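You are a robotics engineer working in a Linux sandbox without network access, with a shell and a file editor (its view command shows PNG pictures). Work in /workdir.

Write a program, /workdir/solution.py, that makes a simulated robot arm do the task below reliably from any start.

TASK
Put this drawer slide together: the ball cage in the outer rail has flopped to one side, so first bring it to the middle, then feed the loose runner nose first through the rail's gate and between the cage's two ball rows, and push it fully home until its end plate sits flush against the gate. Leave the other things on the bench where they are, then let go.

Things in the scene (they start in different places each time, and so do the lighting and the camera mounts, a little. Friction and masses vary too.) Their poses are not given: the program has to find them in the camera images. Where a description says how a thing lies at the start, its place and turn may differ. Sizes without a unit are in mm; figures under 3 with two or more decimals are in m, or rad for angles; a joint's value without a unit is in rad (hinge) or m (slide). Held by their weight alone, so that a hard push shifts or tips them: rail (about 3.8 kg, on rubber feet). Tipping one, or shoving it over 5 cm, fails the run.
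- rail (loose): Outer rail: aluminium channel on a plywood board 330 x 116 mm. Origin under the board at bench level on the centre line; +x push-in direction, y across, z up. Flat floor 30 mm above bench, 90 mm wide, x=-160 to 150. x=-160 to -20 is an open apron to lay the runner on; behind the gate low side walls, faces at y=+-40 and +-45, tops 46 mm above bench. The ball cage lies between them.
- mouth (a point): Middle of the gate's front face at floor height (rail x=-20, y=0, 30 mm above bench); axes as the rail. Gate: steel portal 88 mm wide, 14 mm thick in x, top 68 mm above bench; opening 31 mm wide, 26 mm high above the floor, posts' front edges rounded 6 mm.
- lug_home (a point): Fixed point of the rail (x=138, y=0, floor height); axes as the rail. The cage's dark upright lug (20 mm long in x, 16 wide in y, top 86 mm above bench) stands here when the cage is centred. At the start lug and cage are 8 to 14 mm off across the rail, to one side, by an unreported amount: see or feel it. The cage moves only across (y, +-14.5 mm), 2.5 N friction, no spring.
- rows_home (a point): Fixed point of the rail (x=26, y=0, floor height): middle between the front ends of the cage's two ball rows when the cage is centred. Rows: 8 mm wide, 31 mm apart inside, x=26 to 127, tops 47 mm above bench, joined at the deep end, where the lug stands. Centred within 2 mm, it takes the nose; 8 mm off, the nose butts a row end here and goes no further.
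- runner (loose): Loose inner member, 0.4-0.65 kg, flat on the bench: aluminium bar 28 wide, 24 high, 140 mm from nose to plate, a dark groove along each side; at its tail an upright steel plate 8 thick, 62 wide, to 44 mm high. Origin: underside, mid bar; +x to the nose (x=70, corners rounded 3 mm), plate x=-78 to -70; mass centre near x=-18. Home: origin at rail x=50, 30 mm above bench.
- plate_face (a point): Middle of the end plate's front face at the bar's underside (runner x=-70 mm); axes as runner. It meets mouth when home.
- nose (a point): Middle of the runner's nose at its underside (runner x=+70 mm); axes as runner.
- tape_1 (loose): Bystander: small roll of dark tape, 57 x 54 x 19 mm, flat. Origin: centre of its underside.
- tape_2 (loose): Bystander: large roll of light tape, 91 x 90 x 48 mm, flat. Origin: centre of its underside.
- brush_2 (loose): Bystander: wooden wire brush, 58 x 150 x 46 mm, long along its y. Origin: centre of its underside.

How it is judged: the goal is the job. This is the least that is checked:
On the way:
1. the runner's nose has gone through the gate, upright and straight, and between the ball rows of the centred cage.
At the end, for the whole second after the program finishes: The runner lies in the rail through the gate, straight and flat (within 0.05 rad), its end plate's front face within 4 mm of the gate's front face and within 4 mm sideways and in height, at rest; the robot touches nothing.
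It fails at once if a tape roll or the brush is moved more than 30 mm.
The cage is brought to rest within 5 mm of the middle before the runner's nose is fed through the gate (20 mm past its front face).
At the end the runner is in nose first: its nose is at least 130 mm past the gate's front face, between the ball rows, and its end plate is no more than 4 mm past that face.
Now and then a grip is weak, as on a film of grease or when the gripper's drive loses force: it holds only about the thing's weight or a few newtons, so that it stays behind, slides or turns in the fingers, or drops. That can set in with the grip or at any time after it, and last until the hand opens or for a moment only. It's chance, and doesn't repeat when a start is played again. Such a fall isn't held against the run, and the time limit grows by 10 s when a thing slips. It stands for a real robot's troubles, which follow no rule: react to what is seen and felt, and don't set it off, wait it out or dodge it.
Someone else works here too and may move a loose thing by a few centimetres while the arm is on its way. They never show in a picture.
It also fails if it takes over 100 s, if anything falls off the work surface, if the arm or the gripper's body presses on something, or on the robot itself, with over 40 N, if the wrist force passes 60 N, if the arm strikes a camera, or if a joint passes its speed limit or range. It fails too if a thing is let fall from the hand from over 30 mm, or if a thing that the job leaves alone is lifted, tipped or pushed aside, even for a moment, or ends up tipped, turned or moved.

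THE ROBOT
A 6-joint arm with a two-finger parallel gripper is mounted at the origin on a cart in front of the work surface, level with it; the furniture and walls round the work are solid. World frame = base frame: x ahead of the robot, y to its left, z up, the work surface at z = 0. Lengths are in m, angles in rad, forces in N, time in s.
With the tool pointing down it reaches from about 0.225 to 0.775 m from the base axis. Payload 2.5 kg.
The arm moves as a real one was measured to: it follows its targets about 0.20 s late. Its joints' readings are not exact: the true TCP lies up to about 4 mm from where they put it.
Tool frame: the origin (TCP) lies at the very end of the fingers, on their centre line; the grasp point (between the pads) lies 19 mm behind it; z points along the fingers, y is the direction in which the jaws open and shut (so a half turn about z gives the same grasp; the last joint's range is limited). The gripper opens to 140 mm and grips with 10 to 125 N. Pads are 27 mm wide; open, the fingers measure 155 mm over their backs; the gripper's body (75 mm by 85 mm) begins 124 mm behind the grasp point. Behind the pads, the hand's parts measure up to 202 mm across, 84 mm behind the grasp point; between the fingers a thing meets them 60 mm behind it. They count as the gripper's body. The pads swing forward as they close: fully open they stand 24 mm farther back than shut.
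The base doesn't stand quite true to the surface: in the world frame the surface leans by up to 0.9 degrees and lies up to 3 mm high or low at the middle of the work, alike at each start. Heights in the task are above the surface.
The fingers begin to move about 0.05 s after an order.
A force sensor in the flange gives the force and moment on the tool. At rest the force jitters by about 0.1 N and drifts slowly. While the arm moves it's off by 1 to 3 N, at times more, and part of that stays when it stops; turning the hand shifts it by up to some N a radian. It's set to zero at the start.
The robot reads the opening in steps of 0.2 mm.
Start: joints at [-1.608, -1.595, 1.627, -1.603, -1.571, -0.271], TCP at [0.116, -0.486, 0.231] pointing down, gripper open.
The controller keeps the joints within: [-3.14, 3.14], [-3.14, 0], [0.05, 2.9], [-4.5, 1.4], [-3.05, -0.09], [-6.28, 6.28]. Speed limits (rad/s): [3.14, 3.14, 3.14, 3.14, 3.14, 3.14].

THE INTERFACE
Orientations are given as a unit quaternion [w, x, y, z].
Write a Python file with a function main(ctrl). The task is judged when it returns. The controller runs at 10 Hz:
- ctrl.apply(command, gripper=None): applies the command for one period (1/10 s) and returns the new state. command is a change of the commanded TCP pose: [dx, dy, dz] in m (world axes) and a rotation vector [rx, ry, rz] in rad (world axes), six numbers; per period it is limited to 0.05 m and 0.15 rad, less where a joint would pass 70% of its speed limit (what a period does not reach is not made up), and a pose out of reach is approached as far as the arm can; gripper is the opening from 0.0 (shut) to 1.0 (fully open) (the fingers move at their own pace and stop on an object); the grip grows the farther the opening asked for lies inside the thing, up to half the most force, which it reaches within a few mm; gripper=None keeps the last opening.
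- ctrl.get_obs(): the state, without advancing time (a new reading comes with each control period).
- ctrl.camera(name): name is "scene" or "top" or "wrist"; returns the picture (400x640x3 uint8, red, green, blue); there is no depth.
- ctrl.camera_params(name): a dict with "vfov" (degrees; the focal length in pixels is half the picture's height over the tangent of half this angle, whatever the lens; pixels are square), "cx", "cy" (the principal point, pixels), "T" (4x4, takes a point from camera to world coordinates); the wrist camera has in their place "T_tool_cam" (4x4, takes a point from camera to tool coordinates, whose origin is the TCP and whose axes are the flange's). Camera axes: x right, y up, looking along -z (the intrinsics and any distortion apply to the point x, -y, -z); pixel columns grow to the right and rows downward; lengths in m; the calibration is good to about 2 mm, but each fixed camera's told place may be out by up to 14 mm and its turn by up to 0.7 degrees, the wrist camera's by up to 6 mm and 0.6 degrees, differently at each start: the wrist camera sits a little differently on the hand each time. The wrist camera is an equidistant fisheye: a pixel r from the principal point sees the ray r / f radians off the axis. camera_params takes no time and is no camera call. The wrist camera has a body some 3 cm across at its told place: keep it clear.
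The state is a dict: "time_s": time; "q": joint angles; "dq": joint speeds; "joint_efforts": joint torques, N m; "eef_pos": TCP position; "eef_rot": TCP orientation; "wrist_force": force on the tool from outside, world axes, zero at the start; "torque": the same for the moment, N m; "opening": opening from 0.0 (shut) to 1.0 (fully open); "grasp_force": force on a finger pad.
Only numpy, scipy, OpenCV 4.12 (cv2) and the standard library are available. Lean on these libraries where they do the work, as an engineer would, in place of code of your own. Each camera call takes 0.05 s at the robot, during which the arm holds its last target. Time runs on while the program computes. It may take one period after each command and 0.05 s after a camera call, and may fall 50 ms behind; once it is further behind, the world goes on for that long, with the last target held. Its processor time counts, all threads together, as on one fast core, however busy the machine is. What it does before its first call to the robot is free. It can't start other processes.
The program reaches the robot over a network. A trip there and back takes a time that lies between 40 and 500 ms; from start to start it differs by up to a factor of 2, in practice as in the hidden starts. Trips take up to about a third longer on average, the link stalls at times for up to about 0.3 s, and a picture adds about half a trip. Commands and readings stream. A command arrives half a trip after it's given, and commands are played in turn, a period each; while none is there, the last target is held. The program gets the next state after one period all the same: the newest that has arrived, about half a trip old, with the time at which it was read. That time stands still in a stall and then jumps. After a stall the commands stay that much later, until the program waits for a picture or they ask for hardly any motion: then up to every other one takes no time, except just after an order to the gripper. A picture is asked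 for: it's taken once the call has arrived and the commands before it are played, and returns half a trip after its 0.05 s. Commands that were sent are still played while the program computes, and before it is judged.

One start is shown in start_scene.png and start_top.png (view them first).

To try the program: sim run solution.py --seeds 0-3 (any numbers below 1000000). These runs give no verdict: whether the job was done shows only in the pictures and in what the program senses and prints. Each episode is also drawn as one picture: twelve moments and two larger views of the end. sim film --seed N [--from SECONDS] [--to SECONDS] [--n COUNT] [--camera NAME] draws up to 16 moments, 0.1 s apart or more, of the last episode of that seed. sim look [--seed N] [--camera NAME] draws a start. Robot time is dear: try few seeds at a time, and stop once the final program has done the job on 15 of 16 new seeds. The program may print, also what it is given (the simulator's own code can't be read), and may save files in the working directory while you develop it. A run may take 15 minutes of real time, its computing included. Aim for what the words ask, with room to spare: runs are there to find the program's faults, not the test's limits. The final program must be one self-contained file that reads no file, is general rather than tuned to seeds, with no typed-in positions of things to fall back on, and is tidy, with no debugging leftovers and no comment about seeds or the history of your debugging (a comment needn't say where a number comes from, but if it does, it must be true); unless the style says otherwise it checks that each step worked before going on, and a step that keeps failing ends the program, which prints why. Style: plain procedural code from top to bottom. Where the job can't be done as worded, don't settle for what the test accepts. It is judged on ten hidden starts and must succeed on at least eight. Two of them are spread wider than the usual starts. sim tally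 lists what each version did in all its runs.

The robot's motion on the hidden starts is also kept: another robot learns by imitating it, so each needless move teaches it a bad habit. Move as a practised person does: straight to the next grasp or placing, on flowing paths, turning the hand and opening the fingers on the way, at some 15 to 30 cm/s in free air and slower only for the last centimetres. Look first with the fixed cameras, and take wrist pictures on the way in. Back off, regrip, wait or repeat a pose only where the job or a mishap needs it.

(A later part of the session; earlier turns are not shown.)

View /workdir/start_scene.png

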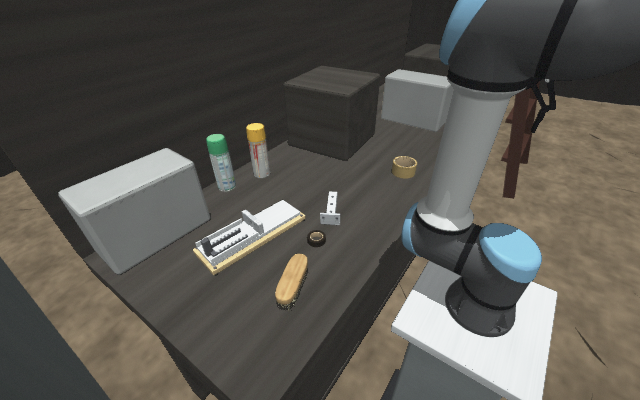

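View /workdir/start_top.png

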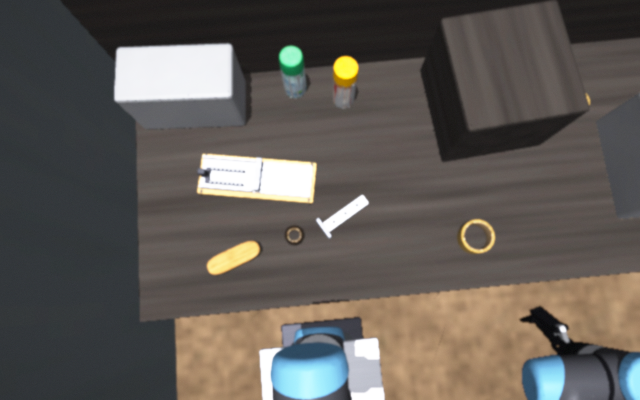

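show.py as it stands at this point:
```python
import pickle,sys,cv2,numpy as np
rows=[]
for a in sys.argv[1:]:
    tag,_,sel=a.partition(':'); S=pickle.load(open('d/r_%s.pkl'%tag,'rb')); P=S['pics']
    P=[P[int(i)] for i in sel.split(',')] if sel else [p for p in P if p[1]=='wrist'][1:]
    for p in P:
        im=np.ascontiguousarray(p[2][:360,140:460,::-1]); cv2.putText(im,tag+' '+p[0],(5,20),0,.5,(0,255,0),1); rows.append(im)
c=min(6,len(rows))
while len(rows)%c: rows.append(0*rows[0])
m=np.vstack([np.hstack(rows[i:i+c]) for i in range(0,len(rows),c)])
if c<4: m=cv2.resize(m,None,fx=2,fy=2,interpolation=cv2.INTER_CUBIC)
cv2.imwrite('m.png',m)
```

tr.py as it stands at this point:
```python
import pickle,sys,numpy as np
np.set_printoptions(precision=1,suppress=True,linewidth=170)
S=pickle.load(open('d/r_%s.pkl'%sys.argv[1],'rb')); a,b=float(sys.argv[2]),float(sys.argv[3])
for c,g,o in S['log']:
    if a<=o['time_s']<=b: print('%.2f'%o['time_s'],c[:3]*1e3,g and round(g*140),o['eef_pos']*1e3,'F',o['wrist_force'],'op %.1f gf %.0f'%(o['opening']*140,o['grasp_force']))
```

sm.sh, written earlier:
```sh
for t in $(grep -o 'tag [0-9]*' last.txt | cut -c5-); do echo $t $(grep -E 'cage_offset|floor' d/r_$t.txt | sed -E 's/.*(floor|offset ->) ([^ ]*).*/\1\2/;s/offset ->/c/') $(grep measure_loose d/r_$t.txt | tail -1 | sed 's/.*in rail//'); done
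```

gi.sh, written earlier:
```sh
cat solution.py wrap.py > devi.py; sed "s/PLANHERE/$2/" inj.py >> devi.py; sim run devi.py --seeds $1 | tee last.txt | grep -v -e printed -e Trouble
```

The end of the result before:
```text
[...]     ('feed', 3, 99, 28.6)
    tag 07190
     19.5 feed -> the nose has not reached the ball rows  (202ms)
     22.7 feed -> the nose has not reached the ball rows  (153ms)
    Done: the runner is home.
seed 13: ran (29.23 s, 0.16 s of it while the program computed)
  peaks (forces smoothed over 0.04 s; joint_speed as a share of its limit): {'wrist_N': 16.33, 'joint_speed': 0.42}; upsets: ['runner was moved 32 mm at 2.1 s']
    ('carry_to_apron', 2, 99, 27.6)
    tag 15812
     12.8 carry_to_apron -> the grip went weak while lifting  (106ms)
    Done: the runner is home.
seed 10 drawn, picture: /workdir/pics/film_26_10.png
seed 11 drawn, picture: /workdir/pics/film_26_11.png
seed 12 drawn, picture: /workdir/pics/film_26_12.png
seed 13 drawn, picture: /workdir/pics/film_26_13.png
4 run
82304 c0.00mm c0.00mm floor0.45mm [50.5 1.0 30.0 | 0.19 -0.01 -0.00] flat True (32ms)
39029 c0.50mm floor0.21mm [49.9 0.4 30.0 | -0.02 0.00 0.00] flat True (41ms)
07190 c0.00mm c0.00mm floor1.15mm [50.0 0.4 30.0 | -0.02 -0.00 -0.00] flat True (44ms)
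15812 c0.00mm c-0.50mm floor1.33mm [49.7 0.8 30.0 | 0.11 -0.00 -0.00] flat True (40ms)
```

```bash
cd /workdir; for t in 82304 39029 07190; do echo == $t; sed -n '9,40p' d/r_$t.txt | cut -c1-140 | grep -v -e measure_grasp -e check_in; done; python3 show.py 82304:6,7,8 39029:6,7,8 07190:8,9,10,11,12,13; python3 tr.py 07190 19.5 23
```

View /workdir/m.png

```text
== 82304
 11.0 grasp_runner -> None  (184ms)
 12.7 carry_to_apron -> the runner slipped out of the hand  (18ms)
 14.5 measure_loose_runner -> True [519.7 -174.3 -0.8 | -12.21 -0.92 0.54] in rail [-181.7 96.4 -2.2 | -94.38 0.00 -0.00] flat True (31ms)
 16.3 grasp_runner -> None  (182ms)
 18.8 measure_rail -> True [639.4 -8.0 5.9 | 82.11 -0.38 -1.15]cal 3.5 3.4 2.9 | -0.04 -0.13 -0.27 0.22 -1.19 tool_y 0.2 (65ms)
 18.9 cage_offset -> 0.00mm  (5ms)
 19.8 carry_to_apron -> None  (224ms)
 20.1 measure_rail -> True [639.2 -8.7 5.0 | 82.14 -0.35 -1.16]cal 3.6 3.3 2.9 | -0.02 -0.11 -0.27 0.19 -1.20 tool_y 0.2 (66ms)
 21.0 lay_down -> None floor 0.45mm (135ms)
 23.6 measure_rail -> True [639.0 -9.6 4.7 | 82.09 -0.35 -1.16]cal 3.6 3.3 2.9 | -0.02 -0.11 -0.27 0.19 -1.20 tool_y -0.3 (59ms)
 23.7 measure_loose_runner -> True [635.2 -27.8 34.6 | 82.07 -0.36 -1.16] in rail [-18.4 0.6 30.0 | -0.02 -0.01 -0.00] flat True (46ms)
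 23.7 feed -> None  (165ms)
 29.1 measure_rail -> True [639.4 -7.9 6.8 | 82.11 -0.35 -1.16]cal 3.6 3.3 2.9 | -0.02 -0.11 -0.27 0.19 -1.20 tool_y 0.0 (44ms)
 29.1 measure_loose_runner -> True [644.8 42.1 37.1 | 82.30 -0.35 -1.16] in rail [50.5 1.0 30.0 | 0.19 -0.01 -0.00] flat True (32ms)
 29.1 push_home -> None  (172ms)
== 39029
 11.3 grasp_runner -> None  (155ms)
 14.0 carry_to_apron -> the runner slipped out of the hand  (32ms)
 14.9 measure_rail -> True [536.9 126.5 4.8 | 79.53 -0.83 -0.31]cal -3.0 4.4 2.5 | 0.06 -0.08 -0.07 0.77 -0.44 tool_y 0.9 (39ms)
 14.9 measure_loose_runner -> True [514.1 17.8 33.2 | 80.72 -0.82 -0.31] in rail [-110.6 2.5 30.0 | 1.19 0.00 0.02] flat True (51ms)
 16.6 grasp_runner -> None  (208ms)
 17.4 measure_rail -> True [537.3 126.8 4.1 | 79.02 -0.45 -1.01]cal -0.1 3.2 2.3 | 0.38 0.62 -0.14 0.25 -1.07 tool_y -0.6 (111ms)
 18.4 lay_down -> None floor 0.21mm (236ms)
 21.0 measure_rail -> True [536.8 126.7 3.8 | 79.13 -0.45 -1.01]cal -0.1 3.2 2.3 | 0.38 0.62 -0.14 0.25 -1.07 tool_y -0.7 (47ms)
 21.0 measure_loose_runner -> True [532.5 107.4 33.6 | 78.88 -0.45 -1.00] in rail [-19.6 0.0 30.0 | -0.24 0.01 0.00] flat True (30ms)
 21.0 feed -> None  (138ms)
 26.1 measure_rail -> True [537.1 128.3 6.2 | 79.09 -0.45 -1.01]cal -0.1 3.2 2.3 | 0.38 0.62 -0.14 0.25 -1.07 tool_y -0.2 (47ms)
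 26.1 measure_loose_runner -> True [545.6 177.2 36.6 | 79.06 -0.45 -1.00] in rail [49.9 0.4 30.0 | -0.02 0.00 0.00] flat True (41ms)
 26.1 push_home -> None  (192ms)
== 07190
 11.2 grasp_runner -> None  (222ms)
 14.7 measure_rail -> True [527.2 89.8 3.3 | 82.62 -0.32 -1.08]cal 0.1 -0.5 -4.9 | 0.08 -0.13 -0.10 0.18 -1.11 tool_y 0.6 (82ms)
 14.7 cage_offset -> 0.00mm  (2ms)
 15.7 carry_to_apron -> None  (289ms)
 15.9 measure_rail -> True [527.2 90.9 2.8 | 82.67 -0.28 -1.10]cal 0.2 -0.6 -4.9 | 0.10 -0.11 -0.10 0.14 -1.13 tool_y 0.3 (58ms)
 16.8 lay_down -> None floor 1.15mm (124ms)
 19.5 measure_rail -> True [526.6 88.8 3.1 | 82.64 -0.28 -1.10]cal 0.2 -0.6 -4.9 | 0.10 -0.11 -0.10 0.14 -1.13 tool_y -0.3 (35ms)
 19.5 measure_loose_runner -> True [519.3 33.0 32.9 | 82.46 -0.28 -1.10] in rail [-56.2 -0.4 30.0 | -0.18 -0.00 0.00] flat True (35ms)
 19.5 feed -> the nose has not reached the ball rows  (202ms)
 21.0 grasp_runner -> None  (87ms)
 22.6 measure_rail -> True [526.7 88.8 3.2 | 82.65 -0.28 -1.11]cal 0.2 -0.6 -4.9 | 0.10 -0.11 -0.10 0.14 -1.13 tool_y -0.0 (55ms)
 22.7 measure_loose_runner -> True [517.8 28.7 32.9 | 82.52 -0.28 -1.10] in rail [-60.6 0.5 30.0 | -0.13 0.00 0.00] flat True (38ms)
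 22.7 feed -> the nose has not reached the ball rows  (153ms)
 24.2 grasp_runner -> None  (85ms)
 25.9 measure_rail -> True [526.7 88.9 3.2 | 82.65 -0.28 -1.11]cal 0.2 -0.6 -4.9 | 0.10 -0.11 -0.10 0.14 -1.13 tool_y -0.1 (36ms)
 25.9 measure_loose_runner -> True [523.0 68.9 33.1 | 82.66 -0.28 -1.10] in rail [-20.1 0.5 30.0 | 0.01 -0.00 0.00] flat True (21ms)
 25.9 feed -> None  (104ms)
 31.4 measure_rail -> True [527.1 91.9 5.6 | 82.63 -0.28 -1.10]cal 0.2 -0.6 -4.9 | 0.10 -0.11 -0.10 0.14 -1.13 tool_y -0.1 (51ms)
 31.4 measure_loose_runner -> True [532.5 141.5 35.8 | 82.62 -0.28 -1.10] in rail [50.0 0.4 30.0 | -0.02 -0.00 -0.00] flat True (44ms)
 31.4 push_home -> None  (229ms)
19.65 [-0.1 -0.8  0.1] 48 [521.5  51.6  37.9] F [3.3 0.2 0.2] op 82.0 gf 0
19.74 [-0.4 -3.3  0.2] 48 [521.5  51.6  38. ] F [3.3 0.2 0.2] op 78.0 gf 0
19.85 [-0.9 -6.6  0.5] 48 [521.4  51.3  38. ] F [3.4 0.5 0.1] op 51.3 gf 0
19.94 [-1.2 -9.   0.7] 48 [521.2  49.9  38.1] F [3.3 0.6 0. ] op 48.0 gf 0
20.04 [-1.1 -8.8  0.6] 48 [520.8  46.5  38.3] F [3.3 1.3 0.5] op 48.0 gf 0
20.14 [-0.8 -6.2  0.5] 48 [520.1  40.6  38.7] F [3.3 0.6 0.8] op 48.0 gf 0
20.25 [-0.4 -3.   0.2] 48 [519.1  32.7  39.3] F [4.  0.2 0.7] op 48.0 gf 0
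20.34 [-0.1 -0.7  0.1] 48 [518.2  25.9  39.8] F [3.2 0.3 0.4] op 48.0 gf 0
20.41 [0. 0. 0.] None [517.7  21.6  40.2] F [3.  0.3 0.5] op 48.0 gf 0
20.54 [0. 0. 0.] 0.0 [516.9  16.1  40.5] F [ 3.2  0.4 -0. ] op 48.0 gf 0
20.64 [0. 0. 0.] 0.0 [516.6  14.3  40.7] F [3.6 0.6 0.1] op 47.2 gf 0
20.74 [0. 0. 0.] 0.0 [516.8  13.6  40.9] F [ 1.   0.7 13.9] op 24.9 gf 59
21.09 [0.2 2.  0.2] None [516.9  13.3  41.1] F [3.7 2.3 4.2] op 24.9 gf 63
21.18 [0.5 5.1 0.4] None [516.8  13.4  41.1] F [3.6 1.8 4.2] op 24.9 gf 63
21.27 [0.6 5.2 0.2] None [516.8  13.7  41.1] F [ 3.5 -1.2  2.9] op 24.9 gf 63
21.38 [0.6 4.4 0. ] None [516.9  15.8  41.2] F [ 3.1 -1.1  1.5] op 24.9 gf 62
21.48 [0.7 5.3 0. ] None [517.2  19.5  41.2] F [ 3.3 -0.8 -0.8] op 24.9 gf 62
21.57 [0.8 6.5 0. ] None [517.5  23.6  41.2] F [ 2.9 -1.  -2.1] op 24.9 gf 62
21.68 [0.7 5.5 0. ] None [518.   28.3  41.3] F [ 3.1 -1.1 -2.1] op 24.9 gf 62
21.77 [0.3 2.3 0. ] None [518.7  33.5  41.3] F [ 2.7 -0.6 -2.5] op 24.9 gf 62
21.87 [0.  0.3 0. ] None [519.3  38.8  41.4] F [ 3.2 -0.6 -2.7] op 24.9 gf 62
21.98 [0. 0. 0.] None [520.1  44.5  41.4] F [ 3.1  0.4 -2.3] op 24.9 gf 62
22.08 [0. 0. 0.] None [520.4  47.4  41.4] F [ 3.3  0.1 -2.7] op 24.9 gf 62
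22.18 [0. 0. 0.] 82 [520.6  48.7  41.4] F [ 3.2 -0.4 -2.5] op 24.9 gf 62
22.27 [0. 0. 0.] 82 [520.6  49.2  41.4] F [ 3.2 -0.3 -2.7] op 24.9 gf 62
22.38 [0. 0. 0.] 82 [520.8  49.4  41.6] F [3.1 0.1 0.1] op 49.4 gf 0
22.79 [-0.1 -0.8 -0. ] 48 [520.9  49.6  41.6] F [ 3.3 -0.1 -0. ] op 82.0 gf 0
22.91 [-0.5 -3.3 -0.1] 48 [520.9  49.5  41.6] F [ 3.3  0.2 -0. ] op 79.6 gf 0
```

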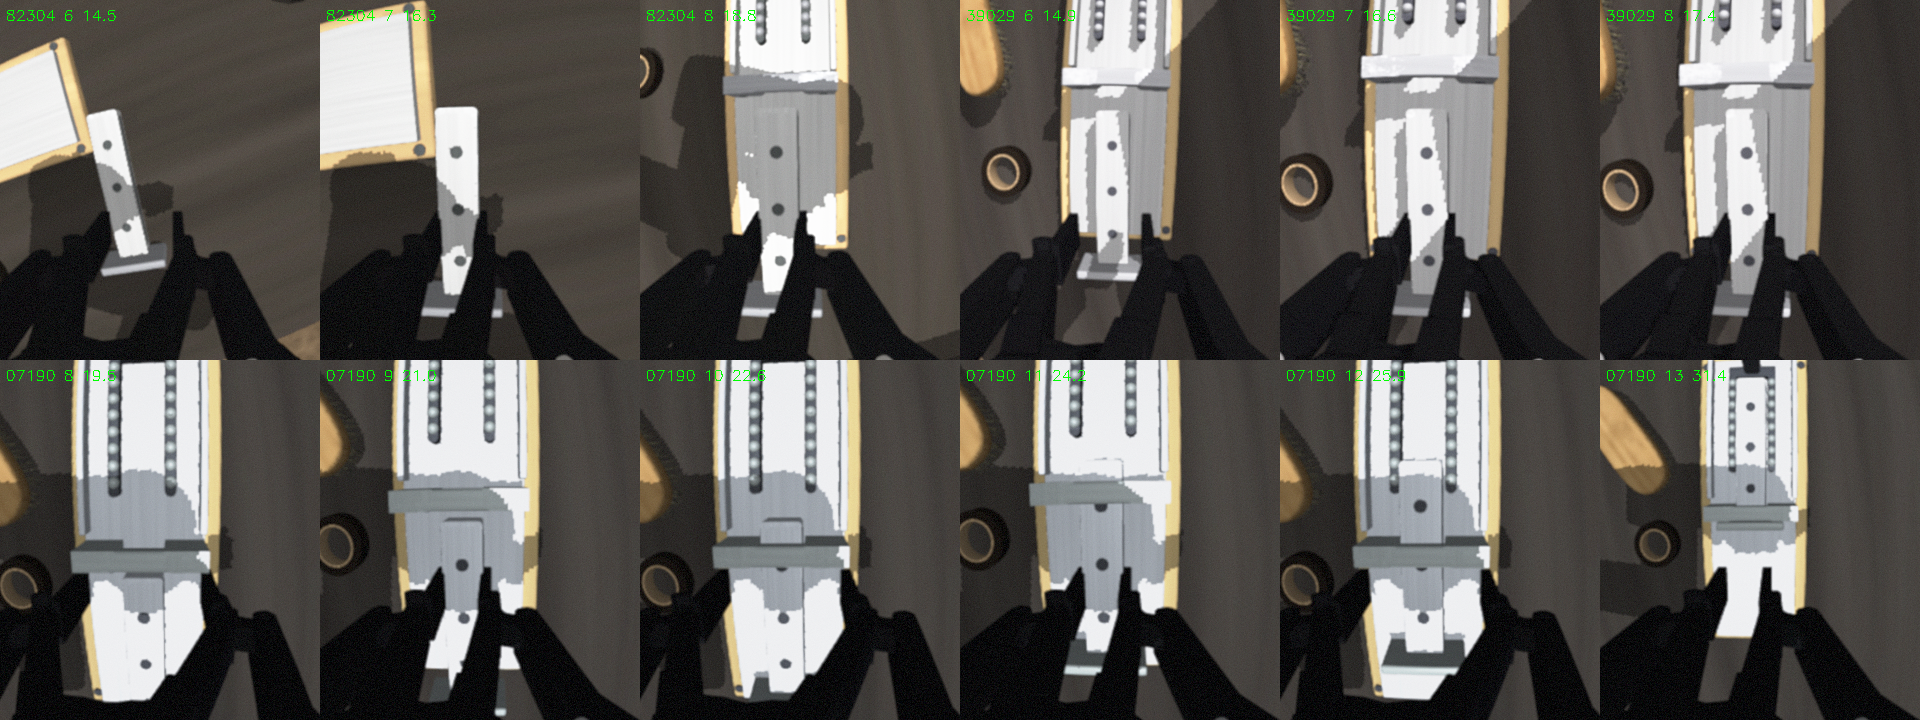

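```bash
cd /workdir; sh gi.sh 0-4 "{'29064':('carry_to_apron',16,3,33),'65705':('carry_to_apron',18,3,33),'05526':('carry_to_apron',19,3,33),'05638':('carry_to_apron',14,3,33),'02528':('carry_to_apron',12,3,33)}"; sh sm.sh; python3 show.py 29064:6,7,8,9,10,11 65705:6,7,8,9,10,11 05526:6,7,8,9,10,11 05638:6,7,8,9,10,11 02528:6,7,8,9,10,11
```

View /workdir/m.png

```text
seed 0: ran (32.32 s, 0.7 s of it while the program computed)
  peaks (forces smoothed over 0.04 s; joint_speed as a share of its limit): {'wrist_N': 21.65, 'joint_speed': 0.48}
    ('carry_to_apron', 16, 3, 33)
    tag 29064
     11.8 carry_to_apron -> the runner slipped out of the hand  (25ms)
     20.1 lay_down -> the runner has shifted in the hand floor 1.18mm (234ms)
    Done: the runner is home.
seed 1: ran (33.12 s, 0.6 s of it while the program computed)
  peaks (forces smoothed over 0.04 s; joint_speed as a share of its limit): {'wrist_N': 16.28, 'joint_speed': 0.43}
    ('carry_to_apron', 18, 3, 33)
    tag 65705
     12.5 carry_to_apron -> the runner slipped out of the hand  (26ms)
     21.1 lay_down -> the runner has shifted in the hand floor 1.06mm (307ms)
    Done: the runner is home.
seed 2: ran (29.87 s, 0.38 s of it while the program computed)
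  peaks (forces smoothed over 0.04 s; joint_speed as a share of its limit): {'wrist_N': 18.37, 'joint_speed': 0.52}; upsets: ['runner was moved 19 mm at 8.6 s']
    ('carry_to_apron', 19, 3, 33)
    tag 05526
     13.6 carry_to_apron -> the runner slipped out of the hand  (30ms)
    Done: the runner is home.
seed 3: ran (28.59 s, 0.47 s of it while the program computed)
  peaks (forces smoothed over 0.04 s; joint_speed as a share of its limit): {'wrist_N': 14.72, 'joint_speed': 0.52}; upsets: ['runner was moved 25 mm at 1.8 s']
    ('carry_to_apron', 14, 3, 33)
    tag 05638
     12.2 carry_to_apron -> the runner slipped out of the hand  (22ms)
    Done: the runner is home.
seed 4: ran (27.87 s, 0.27 s of it while the program computed)
  peaks (forces smoothed over 0.04 s; joint_speed as a share of its limit): {'wrist_N': 15.58, 'joint_speed': 0.51}
    ('carry_to_apron', 12, 3, 33)
    tag 02528
     12.0 carry_to_apron -> the runner slipped out of the hand  (26ms)
    Done: the runner is home.
seed 0 drawn, picture: /workdir/pics/film_31_0.png
seed 1 drawn, picture: /workdir/pics/film_31_1.png
seed 2 drawn, picture: /workdir/pics/film_31_2.png
seed 3 drawn, picture: /workdir/pics/film_31_3.png
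seed 4 drawn, picture: /workdir/pics/film_31_4.png
5 run
29064 c0.00mm c0.00mm floor1.18mm floor-0.12mm [49.7 0.8 30.0 | -0.02 -0.01 -0.00] flat True (50ms)
65705 c0.00mm c0.50mm floor1.06mm floor0.07mm [50.1 1.2 30.0 | 0.26 -0.01 -0.00] flat True (39ms)
05526 c0.50mm c0.00mm floor0.85mm [49.6 0.4 30.0 | -0.00 -0.01 0.00] flat True (28ms)
05638 c0.00mm c0.00mm floor1.42mm [49.9 0.5 30.0 | -0.12 -0.01 -0.00] flat True (27ms)
02528 c0.50mm c0.50mm floor1.20mm [50.2 1.6 30.0 | 0.05 -0.00 -0.00] flat True (21ms)
```

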